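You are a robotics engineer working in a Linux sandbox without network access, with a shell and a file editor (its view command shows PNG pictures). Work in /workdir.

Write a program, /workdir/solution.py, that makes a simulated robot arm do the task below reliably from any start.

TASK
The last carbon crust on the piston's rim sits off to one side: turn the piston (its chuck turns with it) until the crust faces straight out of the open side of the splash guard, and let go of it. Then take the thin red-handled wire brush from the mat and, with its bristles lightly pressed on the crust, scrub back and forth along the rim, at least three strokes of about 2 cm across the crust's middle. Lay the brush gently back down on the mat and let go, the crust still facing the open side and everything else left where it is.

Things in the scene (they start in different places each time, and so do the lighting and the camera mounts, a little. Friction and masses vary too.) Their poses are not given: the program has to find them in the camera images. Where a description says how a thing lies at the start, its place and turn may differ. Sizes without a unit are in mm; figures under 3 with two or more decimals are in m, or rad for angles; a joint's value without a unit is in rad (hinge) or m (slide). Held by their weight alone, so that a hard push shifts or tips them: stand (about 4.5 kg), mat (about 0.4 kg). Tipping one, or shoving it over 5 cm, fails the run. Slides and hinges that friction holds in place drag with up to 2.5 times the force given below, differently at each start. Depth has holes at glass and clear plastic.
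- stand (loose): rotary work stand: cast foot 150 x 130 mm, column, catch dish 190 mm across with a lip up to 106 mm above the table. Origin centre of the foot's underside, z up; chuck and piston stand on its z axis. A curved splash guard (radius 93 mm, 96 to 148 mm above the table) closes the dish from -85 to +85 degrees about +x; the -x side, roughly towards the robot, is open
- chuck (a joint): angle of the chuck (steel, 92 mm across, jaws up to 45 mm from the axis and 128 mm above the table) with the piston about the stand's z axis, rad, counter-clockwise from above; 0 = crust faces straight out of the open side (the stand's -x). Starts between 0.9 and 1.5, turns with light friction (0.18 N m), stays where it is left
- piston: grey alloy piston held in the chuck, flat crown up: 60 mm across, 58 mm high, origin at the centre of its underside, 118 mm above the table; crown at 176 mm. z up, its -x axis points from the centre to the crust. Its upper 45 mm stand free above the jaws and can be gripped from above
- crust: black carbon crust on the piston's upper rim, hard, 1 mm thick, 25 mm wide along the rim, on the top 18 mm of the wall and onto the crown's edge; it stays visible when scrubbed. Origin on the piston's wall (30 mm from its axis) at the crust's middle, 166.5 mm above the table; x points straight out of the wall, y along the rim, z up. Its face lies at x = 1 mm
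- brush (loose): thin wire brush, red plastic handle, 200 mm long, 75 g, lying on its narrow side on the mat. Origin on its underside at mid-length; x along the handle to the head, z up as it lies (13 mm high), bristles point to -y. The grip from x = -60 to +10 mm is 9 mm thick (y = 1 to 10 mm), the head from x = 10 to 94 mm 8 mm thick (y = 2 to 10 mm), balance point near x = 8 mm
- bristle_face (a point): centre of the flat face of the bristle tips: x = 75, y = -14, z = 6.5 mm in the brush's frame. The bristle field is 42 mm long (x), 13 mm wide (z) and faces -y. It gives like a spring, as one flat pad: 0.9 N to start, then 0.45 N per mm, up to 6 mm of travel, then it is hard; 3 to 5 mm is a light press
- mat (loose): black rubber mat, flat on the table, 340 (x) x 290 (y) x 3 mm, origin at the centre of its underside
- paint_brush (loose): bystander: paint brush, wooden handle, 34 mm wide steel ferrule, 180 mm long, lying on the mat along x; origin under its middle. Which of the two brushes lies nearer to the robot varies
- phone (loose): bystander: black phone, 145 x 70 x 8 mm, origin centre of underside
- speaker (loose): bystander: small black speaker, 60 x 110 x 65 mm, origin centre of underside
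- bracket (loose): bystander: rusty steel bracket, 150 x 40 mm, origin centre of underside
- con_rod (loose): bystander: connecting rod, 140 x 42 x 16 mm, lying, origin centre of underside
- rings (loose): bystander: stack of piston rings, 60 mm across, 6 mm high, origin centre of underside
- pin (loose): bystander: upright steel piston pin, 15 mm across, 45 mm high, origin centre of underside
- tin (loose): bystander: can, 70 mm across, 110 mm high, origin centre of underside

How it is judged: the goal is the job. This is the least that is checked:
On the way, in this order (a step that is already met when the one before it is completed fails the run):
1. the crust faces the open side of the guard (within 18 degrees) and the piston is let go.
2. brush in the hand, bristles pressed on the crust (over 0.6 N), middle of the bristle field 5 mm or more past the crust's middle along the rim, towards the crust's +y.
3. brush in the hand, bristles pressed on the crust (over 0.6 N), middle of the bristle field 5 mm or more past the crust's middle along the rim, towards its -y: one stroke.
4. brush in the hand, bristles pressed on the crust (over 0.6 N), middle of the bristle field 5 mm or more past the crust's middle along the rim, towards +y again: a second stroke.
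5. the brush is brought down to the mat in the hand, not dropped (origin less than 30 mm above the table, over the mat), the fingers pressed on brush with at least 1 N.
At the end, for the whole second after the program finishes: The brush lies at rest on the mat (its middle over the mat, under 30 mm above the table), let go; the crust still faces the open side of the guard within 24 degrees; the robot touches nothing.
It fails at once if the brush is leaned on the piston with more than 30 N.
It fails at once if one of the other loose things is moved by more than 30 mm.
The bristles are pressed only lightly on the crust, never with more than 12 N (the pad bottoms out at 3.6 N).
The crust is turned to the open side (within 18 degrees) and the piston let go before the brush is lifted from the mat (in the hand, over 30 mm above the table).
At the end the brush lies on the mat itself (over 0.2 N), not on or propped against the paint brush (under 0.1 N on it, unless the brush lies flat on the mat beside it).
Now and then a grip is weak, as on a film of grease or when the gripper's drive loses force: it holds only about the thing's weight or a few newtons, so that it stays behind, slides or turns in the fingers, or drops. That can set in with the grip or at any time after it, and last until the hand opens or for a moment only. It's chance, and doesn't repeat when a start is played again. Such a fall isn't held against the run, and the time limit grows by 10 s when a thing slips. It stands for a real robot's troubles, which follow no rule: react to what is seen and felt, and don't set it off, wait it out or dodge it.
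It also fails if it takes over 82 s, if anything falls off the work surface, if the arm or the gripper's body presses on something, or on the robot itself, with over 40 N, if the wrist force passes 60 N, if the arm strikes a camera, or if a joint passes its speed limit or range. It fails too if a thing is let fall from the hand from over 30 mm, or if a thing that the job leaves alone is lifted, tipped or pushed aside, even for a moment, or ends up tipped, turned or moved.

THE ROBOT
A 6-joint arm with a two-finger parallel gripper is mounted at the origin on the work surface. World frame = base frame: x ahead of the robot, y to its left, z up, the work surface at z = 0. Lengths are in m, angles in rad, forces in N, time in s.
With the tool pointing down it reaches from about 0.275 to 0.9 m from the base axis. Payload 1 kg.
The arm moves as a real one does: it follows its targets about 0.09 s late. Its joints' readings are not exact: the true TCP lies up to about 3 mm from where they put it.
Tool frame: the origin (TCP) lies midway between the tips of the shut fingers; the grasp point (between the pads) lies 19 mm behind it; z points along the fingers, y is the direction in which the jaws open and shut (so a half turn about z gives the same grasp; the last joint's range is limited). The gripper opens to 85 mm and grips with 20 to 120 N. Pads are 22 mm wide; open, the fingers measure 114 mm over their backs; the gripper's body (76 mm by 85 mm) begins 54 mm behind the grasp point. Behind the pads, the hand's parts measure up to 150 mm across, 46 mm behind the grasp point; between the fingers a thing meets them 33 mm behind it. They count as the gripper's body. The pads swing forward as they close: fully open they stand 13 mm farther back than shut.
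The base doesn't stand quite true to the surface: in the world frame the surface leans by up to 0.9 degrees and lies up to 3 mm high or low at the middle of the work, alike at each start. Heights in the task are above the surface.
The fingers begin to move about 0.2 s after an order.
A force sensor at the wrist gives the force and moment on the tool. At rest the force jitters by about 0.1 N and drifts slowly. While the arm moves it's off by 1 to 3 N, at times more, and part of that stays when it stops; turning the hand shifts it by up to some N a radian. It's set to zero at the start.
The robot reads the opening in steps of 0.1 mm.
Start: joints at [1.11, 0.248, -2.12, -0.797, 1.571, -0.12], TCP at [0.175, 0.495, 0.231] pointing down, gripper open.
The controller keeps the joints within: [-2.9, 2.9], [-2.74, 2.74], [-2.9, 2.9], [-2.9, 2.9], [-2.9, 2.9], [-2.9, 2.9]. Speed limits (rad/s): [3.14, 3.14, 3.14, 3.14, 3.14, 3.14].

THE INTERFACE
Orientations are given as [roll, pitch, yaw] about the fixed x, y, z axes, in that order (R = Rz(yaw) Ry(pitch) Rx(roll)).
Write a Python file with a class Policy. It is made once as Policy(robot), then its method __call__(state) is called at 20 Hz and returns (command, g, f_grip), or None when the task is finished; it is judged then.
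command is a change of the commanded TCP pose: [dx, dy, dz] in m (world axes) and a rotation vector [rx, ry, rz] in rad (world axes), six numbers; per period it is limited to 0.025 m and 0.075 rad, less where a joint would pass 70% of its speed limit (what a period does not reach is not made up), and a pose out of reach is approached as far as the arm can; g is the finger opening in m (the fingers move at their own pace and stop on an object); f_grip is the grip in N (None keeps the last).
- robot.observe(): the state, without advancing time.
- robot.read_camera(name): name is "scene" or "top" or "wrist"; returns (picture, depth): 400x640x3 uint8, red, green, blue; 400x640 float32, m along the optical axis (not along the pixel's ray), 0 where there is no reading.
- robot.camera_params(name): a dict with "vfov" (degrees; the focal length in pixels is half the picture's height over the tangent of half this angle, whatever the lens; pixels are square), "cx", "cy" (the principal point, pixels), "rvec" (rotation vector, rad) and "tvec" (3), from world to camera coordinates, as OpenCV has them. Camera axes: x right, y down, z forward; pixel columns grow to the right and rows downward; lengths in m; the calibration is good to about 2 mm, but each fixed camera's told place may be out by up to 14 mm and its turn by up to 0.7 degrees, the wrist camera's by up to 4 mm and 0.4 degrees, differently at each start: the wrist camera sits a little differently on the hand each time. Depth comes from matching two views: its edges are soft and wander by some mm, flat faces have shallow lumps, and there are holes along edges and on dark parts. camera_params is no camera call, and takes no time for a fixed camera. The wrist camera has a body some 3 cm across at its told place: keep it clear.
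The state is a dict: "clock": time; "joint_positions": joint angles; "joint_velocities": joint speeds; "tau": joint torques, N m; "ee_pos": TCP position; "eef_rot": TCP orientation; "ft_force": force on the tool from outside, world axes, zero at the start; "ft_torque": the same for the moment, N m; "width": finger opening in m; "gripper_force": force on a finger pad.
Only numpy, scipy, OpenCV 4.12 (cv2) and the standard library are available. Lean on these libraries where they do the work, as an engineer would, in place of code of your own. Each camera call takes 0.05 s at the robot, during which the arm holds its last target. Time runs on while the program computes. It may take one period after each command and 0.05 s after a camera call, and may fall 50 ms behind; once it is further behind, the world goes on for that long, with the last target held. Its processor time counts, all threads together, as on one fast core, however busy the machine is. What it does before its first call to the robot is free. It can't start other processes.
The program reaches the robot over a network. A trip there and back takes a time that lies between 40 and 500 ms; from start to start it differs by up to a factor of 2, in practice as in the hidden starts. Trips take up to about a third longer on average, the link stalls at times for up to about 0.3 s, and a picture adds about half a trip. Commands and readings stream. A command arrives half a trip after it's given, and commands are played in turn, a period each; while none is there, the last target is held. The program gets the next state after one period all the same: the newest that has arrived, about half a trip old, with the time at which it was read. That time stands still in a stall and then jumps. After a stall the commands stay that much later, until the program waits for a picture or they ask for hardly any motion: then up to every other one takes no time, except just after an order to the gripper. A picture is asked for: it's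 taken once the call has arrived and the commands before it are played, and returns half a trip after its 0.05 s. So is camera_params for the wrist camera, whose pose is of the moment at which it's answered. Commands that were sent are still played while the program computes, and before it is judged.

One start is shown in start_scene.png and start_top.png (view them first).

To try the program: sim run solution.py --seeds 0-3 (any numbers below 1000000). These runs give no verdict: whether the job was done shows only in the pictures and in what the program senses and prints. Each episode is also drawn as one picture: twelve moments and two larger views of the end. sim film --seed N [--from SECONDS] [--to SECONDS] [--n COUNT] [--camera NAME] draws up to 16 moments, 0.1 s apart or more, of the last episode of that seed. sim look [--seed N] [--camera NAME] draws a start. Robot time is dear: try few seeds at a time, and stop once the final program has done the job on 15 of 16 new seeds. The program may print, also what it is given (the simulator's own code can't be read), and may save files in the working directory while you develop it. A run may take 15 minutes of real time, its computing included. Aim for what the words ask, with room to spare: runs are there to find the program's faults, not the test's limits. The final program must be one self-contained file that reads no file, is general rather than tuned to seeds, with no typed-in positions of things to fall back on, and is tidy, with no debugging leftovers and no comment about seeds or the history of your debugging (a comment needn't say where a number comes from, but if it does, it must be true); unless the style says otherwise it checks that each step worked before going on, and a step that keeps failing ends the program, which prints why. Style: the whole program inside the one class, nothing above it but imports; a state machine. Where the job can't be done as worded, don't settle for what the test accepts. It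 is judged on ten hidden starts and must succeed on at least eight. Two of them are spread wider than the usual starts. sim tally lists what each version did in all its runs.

View /workdir/start_scene.png

View /workdir/start_top.png

```bash
cd /workdir; ls -la; sim --help; sim run --help; sim look --help; sim film --help; nproc; python3 -V
```

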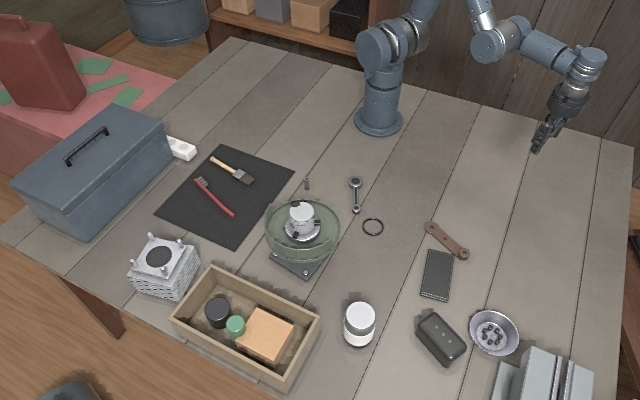

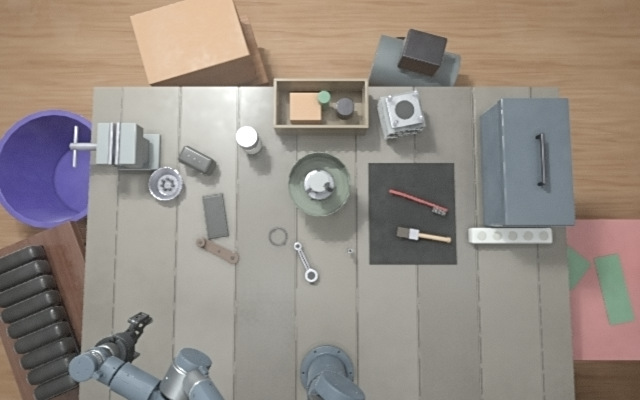

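```text
total 676
drwxr-xr-x  3 agent agent   4096 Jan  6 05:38 .
drwxr-xr-x 23 root  root    4096 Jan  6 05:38 ..
drwxr-xr-x  2 agent agent   4096 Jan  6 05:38 pics
-rw-r--r--  1 agent agent 364503 Jan  1  1970 start_scene.png
-rw-r--r--  1 agent agent 311900 Jan  1  1970 start_top.png
usage: sim [-h] {run,look,film,tally} ...

positional arguments:
  {run,look,film,tally}

options:
  -h, --help            show this help message and exit
usage: sim run [-h] [--seeds SEEDS] [--film] program

positional arguments:
  program

options:
  -h, --help     show this help message and exit
  --seeds SEEDS
  --film
usage: sim look [-h] [--seed SEED] [--camera CAMERA]

options:
  -h, --help       show this help message and exit
  --seed SEED
  --camera CAMERA
usage: sim film [-h] [--seed SEED] [--from START] [--to STOP] [--n N]
                [--camera CAMERA]

options:
  -h, --help       show this help message and exit
  --seed SEED
  --from START
  --to STOP
  --n N
  --camera CAMERA
4
Python 3.13.15
```

```bash
cd /workdir; for s in 0 1 2 3 4 5 6 7; do sim look --seed $s --camera top; done; sim look --seed 0 --camera wrist; ls pics; sim tally
```

```text
picture: /workdir/pics/look_1.png
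picture: /workdir/pics/look_2.png
picture: /workdir/pics/look_3.png
picture: /workdir/pics/look_4.png
picture: /workdir/pics/look_5.png
picture: /workdir/pics/look_6.png
picture: /workdir/pics/look_7.png
picture: /workdir/pics/look_8.png
picture: /workdir/pics/look_9.png
look_1.png
look_2.png
look_3.png
look_4.png
look_5.png
look_6.png
look_7.png
look_8.png
look_9.png
no runs yet
```

```bash
cd /workdir; python3 -c "
import cv2,numpy as np
im=[cv2.imread(f'pics/look_{i}.png') for i in range(1,10)]
print([i.shape for i in im])
im=[cv2.resize(i,(640,400)) for i in im]
cv2.imwrite('m.png',np.vstack([np.hstack(im[i:i+3]) for i in (0,3,6)]))"
```

View /workdir/m.png

```text
[(400, 640, 3), (400, 640, 3), (400, 640, 3), (400, 640, 3), (400, 640, 3), (400, 640, 3), (400, 640, 3), (400, 640, 3), (400, 640, 3)]
```

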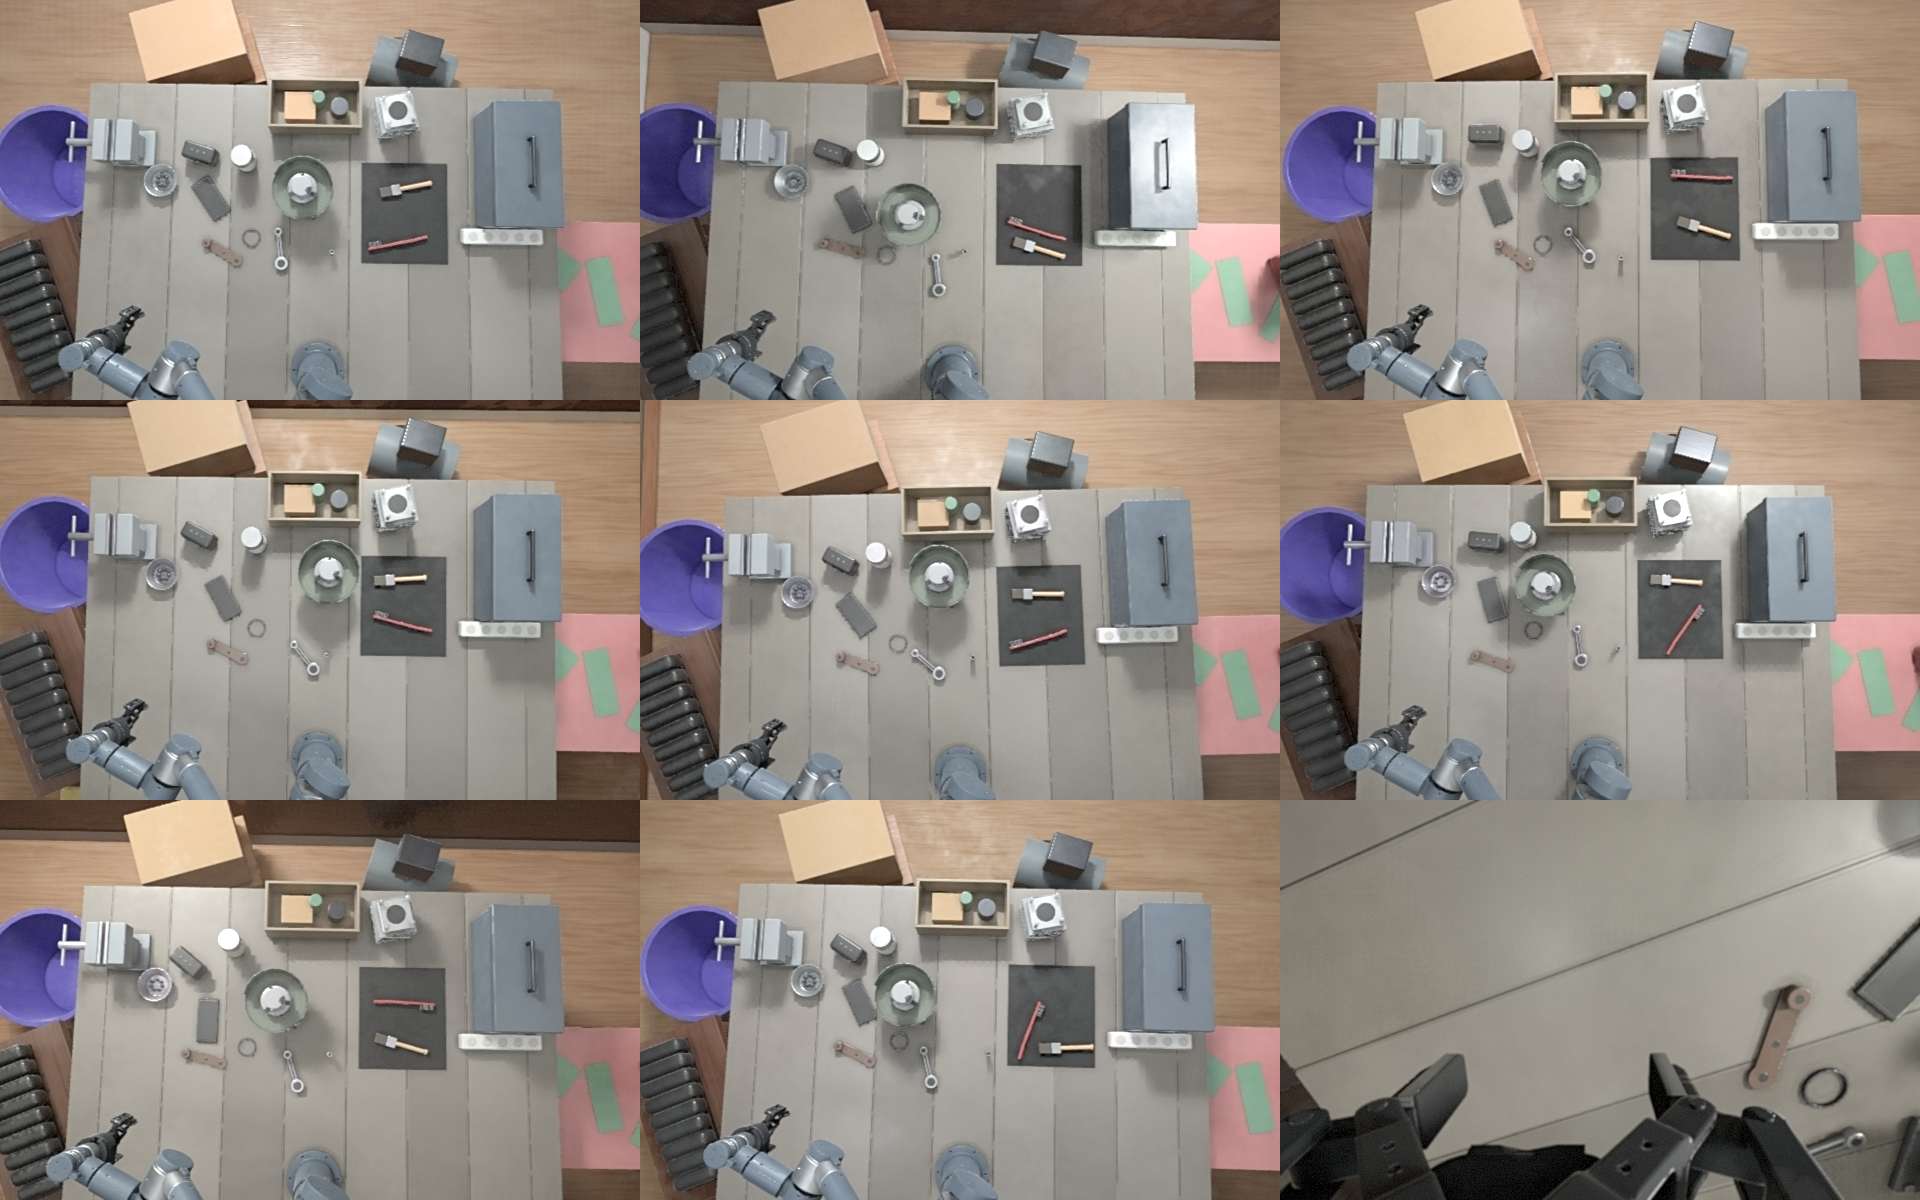

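```bash
cd /workdir; mkdir -p data; cat > probe0.py <<'E'
import numpy as np, cv2, pickle, time
from scipy.spatial.transform import Rotation as Rot
class Policy:
    def __init__(s, robot): s.r=robot; s.n=0
    def __call__(s, st):
        s.n+=1
        if s.n==1:
            print(st); d={'st':st}
            for c in ('top','scene','wrist'):
                im,de=s.r.read_camera(c); print(c,s.r.observe()['clock']); p=s.r.camera_params(c); print(p, s.r.observe()['clock'])
                d[c]=(im,de,p)
                R=cv2.Rodrigues(np.array(p['rvec'],float))[0]; C=-R.T@np.array(p['tvec']); print('pos',C)
            Re=Rot.from_euler('xyz',st['eef_rot']).as_matrix()
            print(Re.T@(C-st['ee_pos']), Re.T@R.T)
            pickle.dump(d,open('data/p0.pkl','wb'))
        if s.n>3: return None
        print(st['clock'])
        return np.zeros(6),0.085,None
E
sim run probe0.py --seeds 0
```

```text
seed 0: ran (2.04 s)
  peaks (forces smoothed over 0.04 s; joint_speed as a share of its limit): {'wrist_N': 0.57, 'joint_speed': 0.01}
  printed:
    {'clock': 0.0, 'joint_positions': array([ 1.10983596,  0.2534171 , -2.12675327, -0.79086556,  1.57074148,
           -0.12013337]), 'joint_velocities': array([-0.0007447 ,  0.01394823, -0.0238854 ,  0.01843615, -0.00419278,
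           -0.00037893]), 'tau': array([ 2.26687351e-01, -2.12139466e+01,  1.18977576e+01, -3.45984178e+00,
           -6.12791798e-04,  2.46434569e-02]), 'ee_pos': array([0.17332057, 0.4903862 , 0.22436717]), 'eef_rot': array([-3.13942871,  0.01838165,  1.22998973]), 'ft_force': array([0., 0., 0.]), 'ft_torque': array([-3.24566077e-05, -4.56674840e-04,  2.76247360e-04]), 'gripper_force': 0.0, 'width': 0.08536}
    top 0.1167
    {'vfov': 55.8868683833946, 'cx': 316.86821371939936, 'cy': 207.44041437092915, 'rvec': array([ 2.18266248, -2.17153558,  0.07475294]), 'tvec': array([0.00602474, 0.53041026, 1.23419298])} 0.1167
    pos [ 0.43259881 -0.00327323  1.27179055]
    scene 0.2667
    {'vfov': 49.808674155212174, 'cx': 314.31956003546856, 'cy': 201.54310142904873, 'rvec': array([ 1.37229497,  2.29416287, -0.78962924]), 'tvec': array([ 0.23027248, -0.27747992,  1.49779817])} 0.2667
    pos [1.13075369 0.32159197 0.995688  ]
    wrist 0.45
    {'vfov': 67.13060940069859, 'cx': 319.2445703797971, 'cy': 200.76999364652383, 'rvec': array([-2.81603177,  0.48400624,  0.07231901]), 'tvec': array([-0.02112963,  0.4617939 ,  0.51704951])} 0.5167
    pos [0.21740788 0.54844233 0.36467119]
    [ 0.06686252  0.02184016 -0.1416045 ] [[ 1.89909967e-04 -9.63924559e-01 -2.66175522e-01]
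     [ 9.99999772e-01  1.07089238e-05  6.74695130e-04]
     [-6.47504752e-04 -2.66175590e-01  9.63924342e-01]]
    0.0
    0.5667
    0.6167
seed 0 drawn, picture: /workdir/pics/film_1_0.png
1 run
```

```bash
cd /workdir; cat > util.py <<'E'
import numpy as np, cv2, pickle
def cam(p):
    f=200/np.tan(np.radians(p['vfov'])/2); R=cv2.Rodrigues(np.array(p['rvec'],float))[0]; C=-R.T@np.array(p['tvec'])
    v,u=np.mgrid[:400,:640]; rays=np.stack([(u-p['cx'])/f,(v-p['cy'])/f,np.ones(u.shape)],-1)@R
    return C,rays
def hmap(im,de,p,lo=-.02,hi=.2):
    C,r=cam(p); P=C+r*de[...,None]
    h=cv2.applyColorMap(np.clip((P[...,2]-lo)/(hi-lo)*255,0,255).astype(np.uint8),cv2.COLORMAP_TURBO); h[de==0]=255
    return np.hstack([im[...,::-1],h])
E
python3 -c "
from util import *
d=pickle.load(open('data/p0.pkl','rb'))
cv2.imwrite('m.png',np.vstack([hmap(*d[c]) for c in ('top','scene','wrist')]))
print(d['wrist'][1][d['wrist'][1]>0].min())"
```

View /workdir/m.png

```text
0.05393698
```

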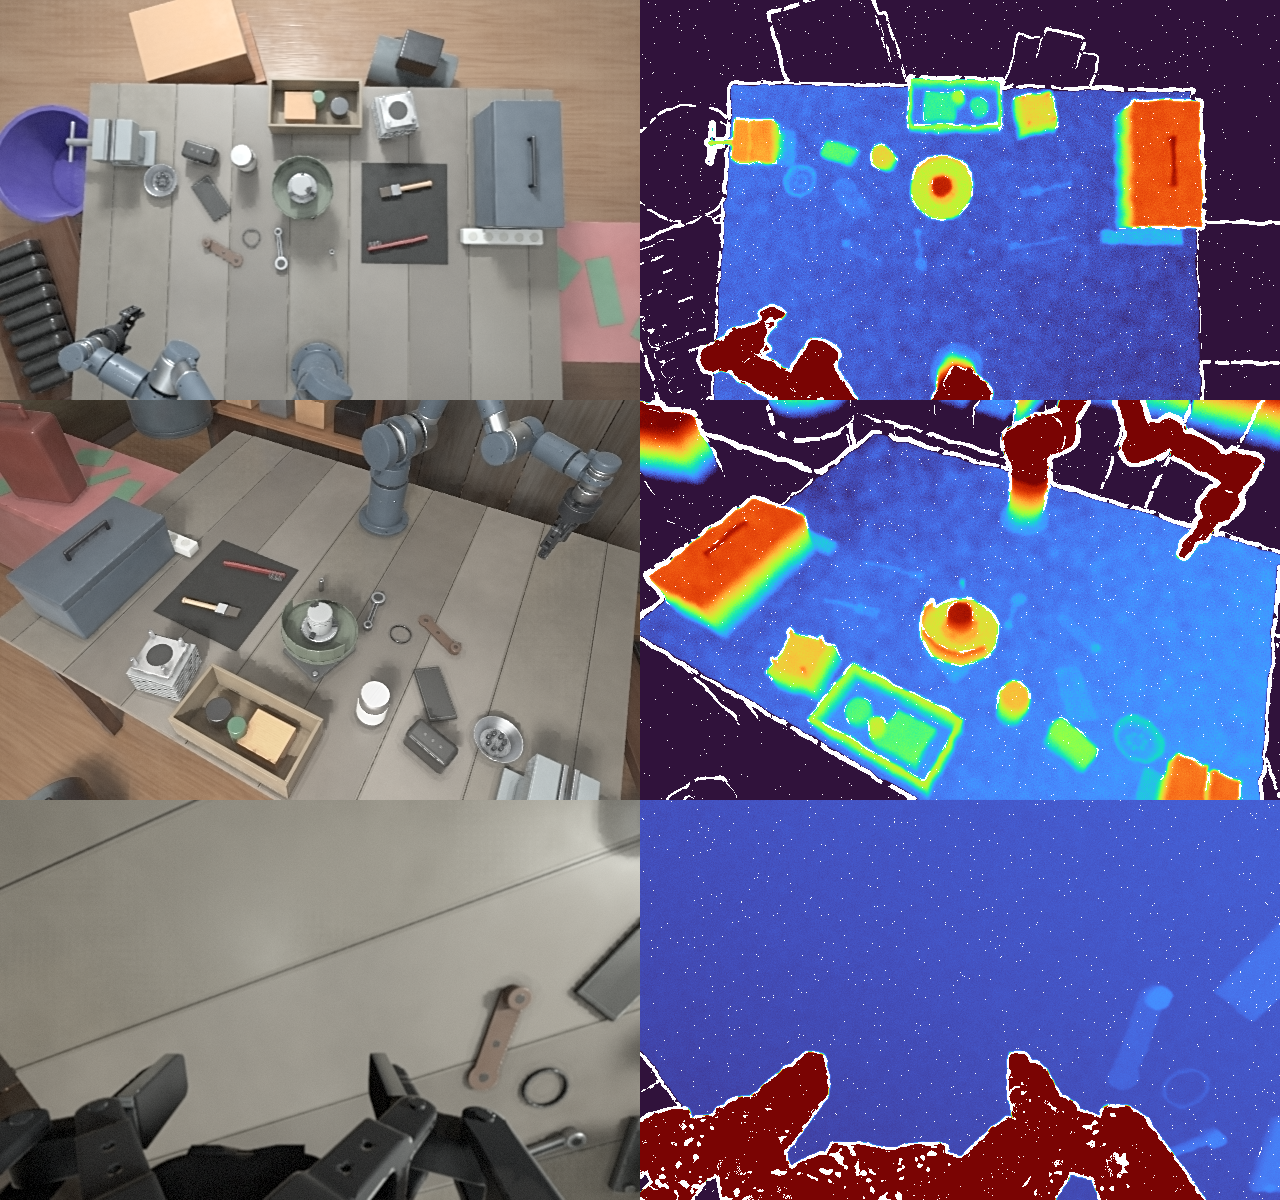

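```bash
cd /workdir; cat > probe1.py <<'E'
import numpy as np, cv2, pickle, time
from scipy.spatial.transform import Rotation as Rot
class Policy:
    def __init__(s, robot): s.r=robot; s.gen=None; s.d={}; s.g=0.085; s.log=[]
    def __call__(s, st):
        s.st=st
        if s.gen is None:
            s.p=st['ee_pos'].copy(); s.R=Rot.from_euler('xyz',st['eef_rot']); s.gen=s.run()
        s.log.append((st,s.p.copy(),s.R.as_euler('xyz')))
        return next(s.gen,None)
    def shot(s,k,c='wrist'):
        im,de=s.r.read_camera(c); p=s.r.camera_params(c); s.d[k]=(im,de,p,s.r.observe())
        f=200/np.tan(np.radians(p['vfov'])/2); R=cv2.Rodrigues(np.array(p['rvec'],float))[0]; C=-R.T@np.array(p['tvec'])
        v,u=np.mgrid[:400,:640]; rays=np.stack([(u-p['cx'])/f,(v-p['cy'])/f,np.ones(u.shape)],-1)@R
        return im,C+rays*de[...,None]
    def move(s,p,yaw,v=.3):
        R=Rot.from_euler('xyz',[np.pi,0,yaw]); d=np.r_[np.array(p)-s.p,(R*s.R.inv()).as_rotvec()]
        n=int(max(np.linalg.norm(d[:3])/v,np.linalg.norm(d[3:])/1.2,.3)*1.5*20)+1
        t=np.linspace(0,1,n+1)
        for k in np.diff(t*t*(3-2*t)):
            s.p=s.p+k*d[:3]; s.R=Rot.from_rotvec(k*d[3:])*s.R
            yield k*d,s.g,40
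        yield from s.wait(10)
        print(np.round((s.st['ee_pos']-s.p)*1e3,2),np.round((Rot.from_euler('xyz',s.st['eef_rot'])*s.R.inv()).as_rotvec(),4),s.st['ft_force'].round(2),s.st['ft_torque'].round(3),s.st['joint_positions'].round(2))
    def wait(s,n):
        for i in range(n): yield np.zeros(6),s.g,40
    def run(s):
        im,P=s.shot('top','top'); s.shot('scene','scene')
        m=(P[...,2]>.15)&(P[...,2]<.21)&(P[...,0]>.3)&(P[...,0]<.8)&(abs(P[...,1])<.3)
        c=np.median(P[m],0); print(c)
        i=im.astype(int); m=(i[...,0]>1.4*i[...,1])&(i[...,0]>90)&(abs(P[...,2])<.04)&(P[...,1]<-.05)&(P[...,1]>-.55)
        b=np.median(P[m],0); print(b)
        yield from s.move([c[0]-.13,c[1],.27],0); s.shot('a')
        yield from s.move([c[0]-.06,c[1]+.02,.26],0); s.shot('b')
        yield from s.move([c[0],c[1],.21],0); s.shot('c')
        yield from s.move([c[0]-.05,c[1]-.075,.21],1.57); s.shot('d')
        s.g=0.03
        yield from s.move([b[0],b[1],.21],1.57)
        yield from s.move([b[0],b[1]-.05,.12],1.57); s.shot('e')
        s.g=0
        yield from s.move([b[0],b[1],.05],1.57); s.shot('f')
        s.d['log']=s.log
        pickle.dump(s.d,open('data/p1_%d.pkl'%(c[0]*1e4),'wb'))
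E
sim run probe1.py --seeds 0-2; python3 -c "
from util import *
import glob
fs=sorted(glob.glob('data/p1*'));print(fs)
d=pickle.load(open(fs[0],'rb'))
a=[hmap(*d[c][:3]) for c in 'abc']; b=[hmap(*d['d'][:3])]+[hmap(*d[c][:3],-.01,.03) for c in 'ef']
cv2.imwrite('m.png',np.vstack(a));cv2.imwrite('m2.png',np.vstack(b))"
```

View /workdir/m.png

View /workdir/m2.png

```text
seed 0: ran (14.45 s)
  peaks (forces smoothed over 0.04 s; joint_speed as a share of its limit): {'wrist_N': 3.36, 'joint_speed': 0.41}
  printed:
    [0.58080628 0.05385806 0.17810589]
    [ 0.41364595 -0.26019479  0.0087807 ]
    [2.03 4.5  6.92] [-0.0022 -0.0185  0.0002] [ 1.8  -1.9  -0.04] [-0.077 -0.039 -0.019] [-0.01  0.   -2.24 -0.7   1.57 -0.01]
    [1.76 4.32 5.53] [-0.0015 -0.0151 -0.0005] [ 1.41 -2.04 -0.27] [-0.066 -0.031 -0.018] [ 0.03  0.19 -2.07 -0.71  1.57  0.03]
    [2.41 4.82 7.62] [-0.0025 -0.02    0.0006] [ 2.02 -1.8  -0.26] [-0.068 -0.039 -0.021] [-0.01  0.39 -1.97 -0.81  1.57 -0.01]
    [2.41 4.34 6.96] [ 0.0182 -0.0026  0.0001] [-0.76  0.19  0.16] [-0.025  0.041 -0.002] [-0.16  0.29 -2.12 -0.84  1.59 -1.73]
    [2.1  4.49 7.17] [ 0.0182 -0.0031 -0.    ] [-0.65  0.11  0.25] [-0.015  0.04  -0.001] [-0.69  0.2  -2.24 -0.86  1.59 -2.26]
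    [2.32 4.69 5.98] [ 0.0198 -0.0007  0.0006] [-0.66  0.46 -0.01] [-0.015  0.041  0.004] [-0.76  0.49 -2.24 -1.14  1.59 -2.33]
    [2.51 3.24 8.  ] [ 0.0159 -0.0038 -0.0007] [-0.74  0.28  0.11] [-0.026  0.045  0.001] [-0.69  0.68 -2.34 -1.44  1.59 -2.26]
seed 1: ran (14.87 s)
  peaks (forces smoothed over 0.04 s; joint_speed as a share of its limit): {'wrist_N': 2.3, 'joint_speed': 0.41}
  printed:
    [0.48949749 0.15084657 0.16956588]
    [ 0.44987079 -0.26718303 -0.0030829 ]
    [1.97 4.43 7.5 ] [-0.0016 -0.0201  0.0001] [-1.86  0.33 -0.07] [-0.014  0.044 -0.005] [ 0.25 -0.16 -2.39 -0.67  1.56  0.25]
    [1.8  4.1  5.69] [-0.0029 -0.0152 -0.0004] [-1.91  0.1  -0.32] [-0.008  0.035 -0.005] [ 0.25  0.05 -2.24 -0.73  1.56  0.25]
    [2.43 4.77 7.72] [-0.0029 -0.0205  0.0009] [-1.54  0.01  0.  ] [-0.013  0.026 -0.007] [ 0.19  0.26 -2.18 -0.89  1.56  0.19]
    [2.56 4.42 7.09] [ 0.0184 -0.0032  0.0001] [ 0.46  0.42 -0.  ] [-0.022  0.015 -0.005] [ 0.03  0.12 -2.35 -0.91  1.59 -1.54]
    [2.1  4.69 6.95] [ 0.0187 -0.0023  0.0003] [ 0.4   0.73 -0.14] [-0.028  0.013 -0.005] [-0.65  0.27 -2.14 -0.83  1.59 -2.22]
    [2.18 4.3  6.08] [ 0.0193 -0.0009 -0.    ] [0.26 0.2  0.02] [-0.031  0.011  0.003] [-0.73  0.53 -2.14 -1.08  1.59 -2.3 ]
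    [2.61 3.14 8.25] [ 0.0157 -0.0042 -0.0007] [0.17 0.2  0.26] [-0.021  0.015 -0.006] [-0.66  0.7  -2.24 -1.36  1.59 -2.22]
seed 2: ran (14.69 s)
  peaks (forces smoothed over 0.04 s; joint_speed as a share of its limit): {'wrist_N': 4.12, 'joint_speed': 0.41}
  printed:
    [0.61302628 0.11269456 0.18180327]
    [ 0.62096507 -0.31665214  0.01242456]
    [2.04 4.55 6.92] [-0.0021 -0.0184  0.0003] [-0.5  -0.59 -0.18] [-0.011  0.01  -0.007] [ 0.11  0.1  -2.14 -0.69  1.57  0.11]
    [1.95 4.11 5.5 ] [-0.0026 -0.0158 -0.0004] [-0.43 -0.16  0.02] [-0.013  0.028 -0.005] [ 0.13  0.28 -1.95 -0.67  1.57  0.13]
    [2.23 4.72 7.54] [-0.003  -0.0192  0.0006] [-0.48 -0.57 -0.18] [-0.009  0.013 -0.005] [ 0.09  0.47 -1.84 -0.76  1.57  0.09]
    [2.35 4.38 6.91] [ 0.0184 -0.0023  0.    ] [-0.08 -0.06  0.22] [-0.027  0.01   0.005] [-0.04  0.36 -2.02 -0.8   1.59 -1.61]
    [2.24 4.97 6.86] [ 0.0189 -0.0022  0.0007] [0.37 0.22 0.04] [-0.025  0.016  0.006] [-0.56  0.6  -1.58 -0.6   1.59 -2.13]
    [2.17 3.67 6.43] [ 0.0182 -0.0018 -0.0007] [ 0.19 -0.44  0.5 ] [-0.047  0.017 -0.003] [-0.62  0.79 -1.55 -0.76  1.59 -2.19]
    [2.64 3.42 8.32] [ 0.0163 -0.0042 -0.0004] [ 0.06  0.02 -0.09] [-0.027  0.012  0.002] [-0.56  0.88 -1.65 -0.96  1.59 -2.13]
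seed 0 drawn, picture: /workdir/pics/film_4_0.png
seed 1 drawn, picture: /workdir/pics/film_4_1.png
seed 2 drawn, picture: /workdir/pics/film_4_2.png
3 run
['data/p1_4894.pkl', 'data/p1_5808.pkl', 'data/p1_6130.pkl']
```

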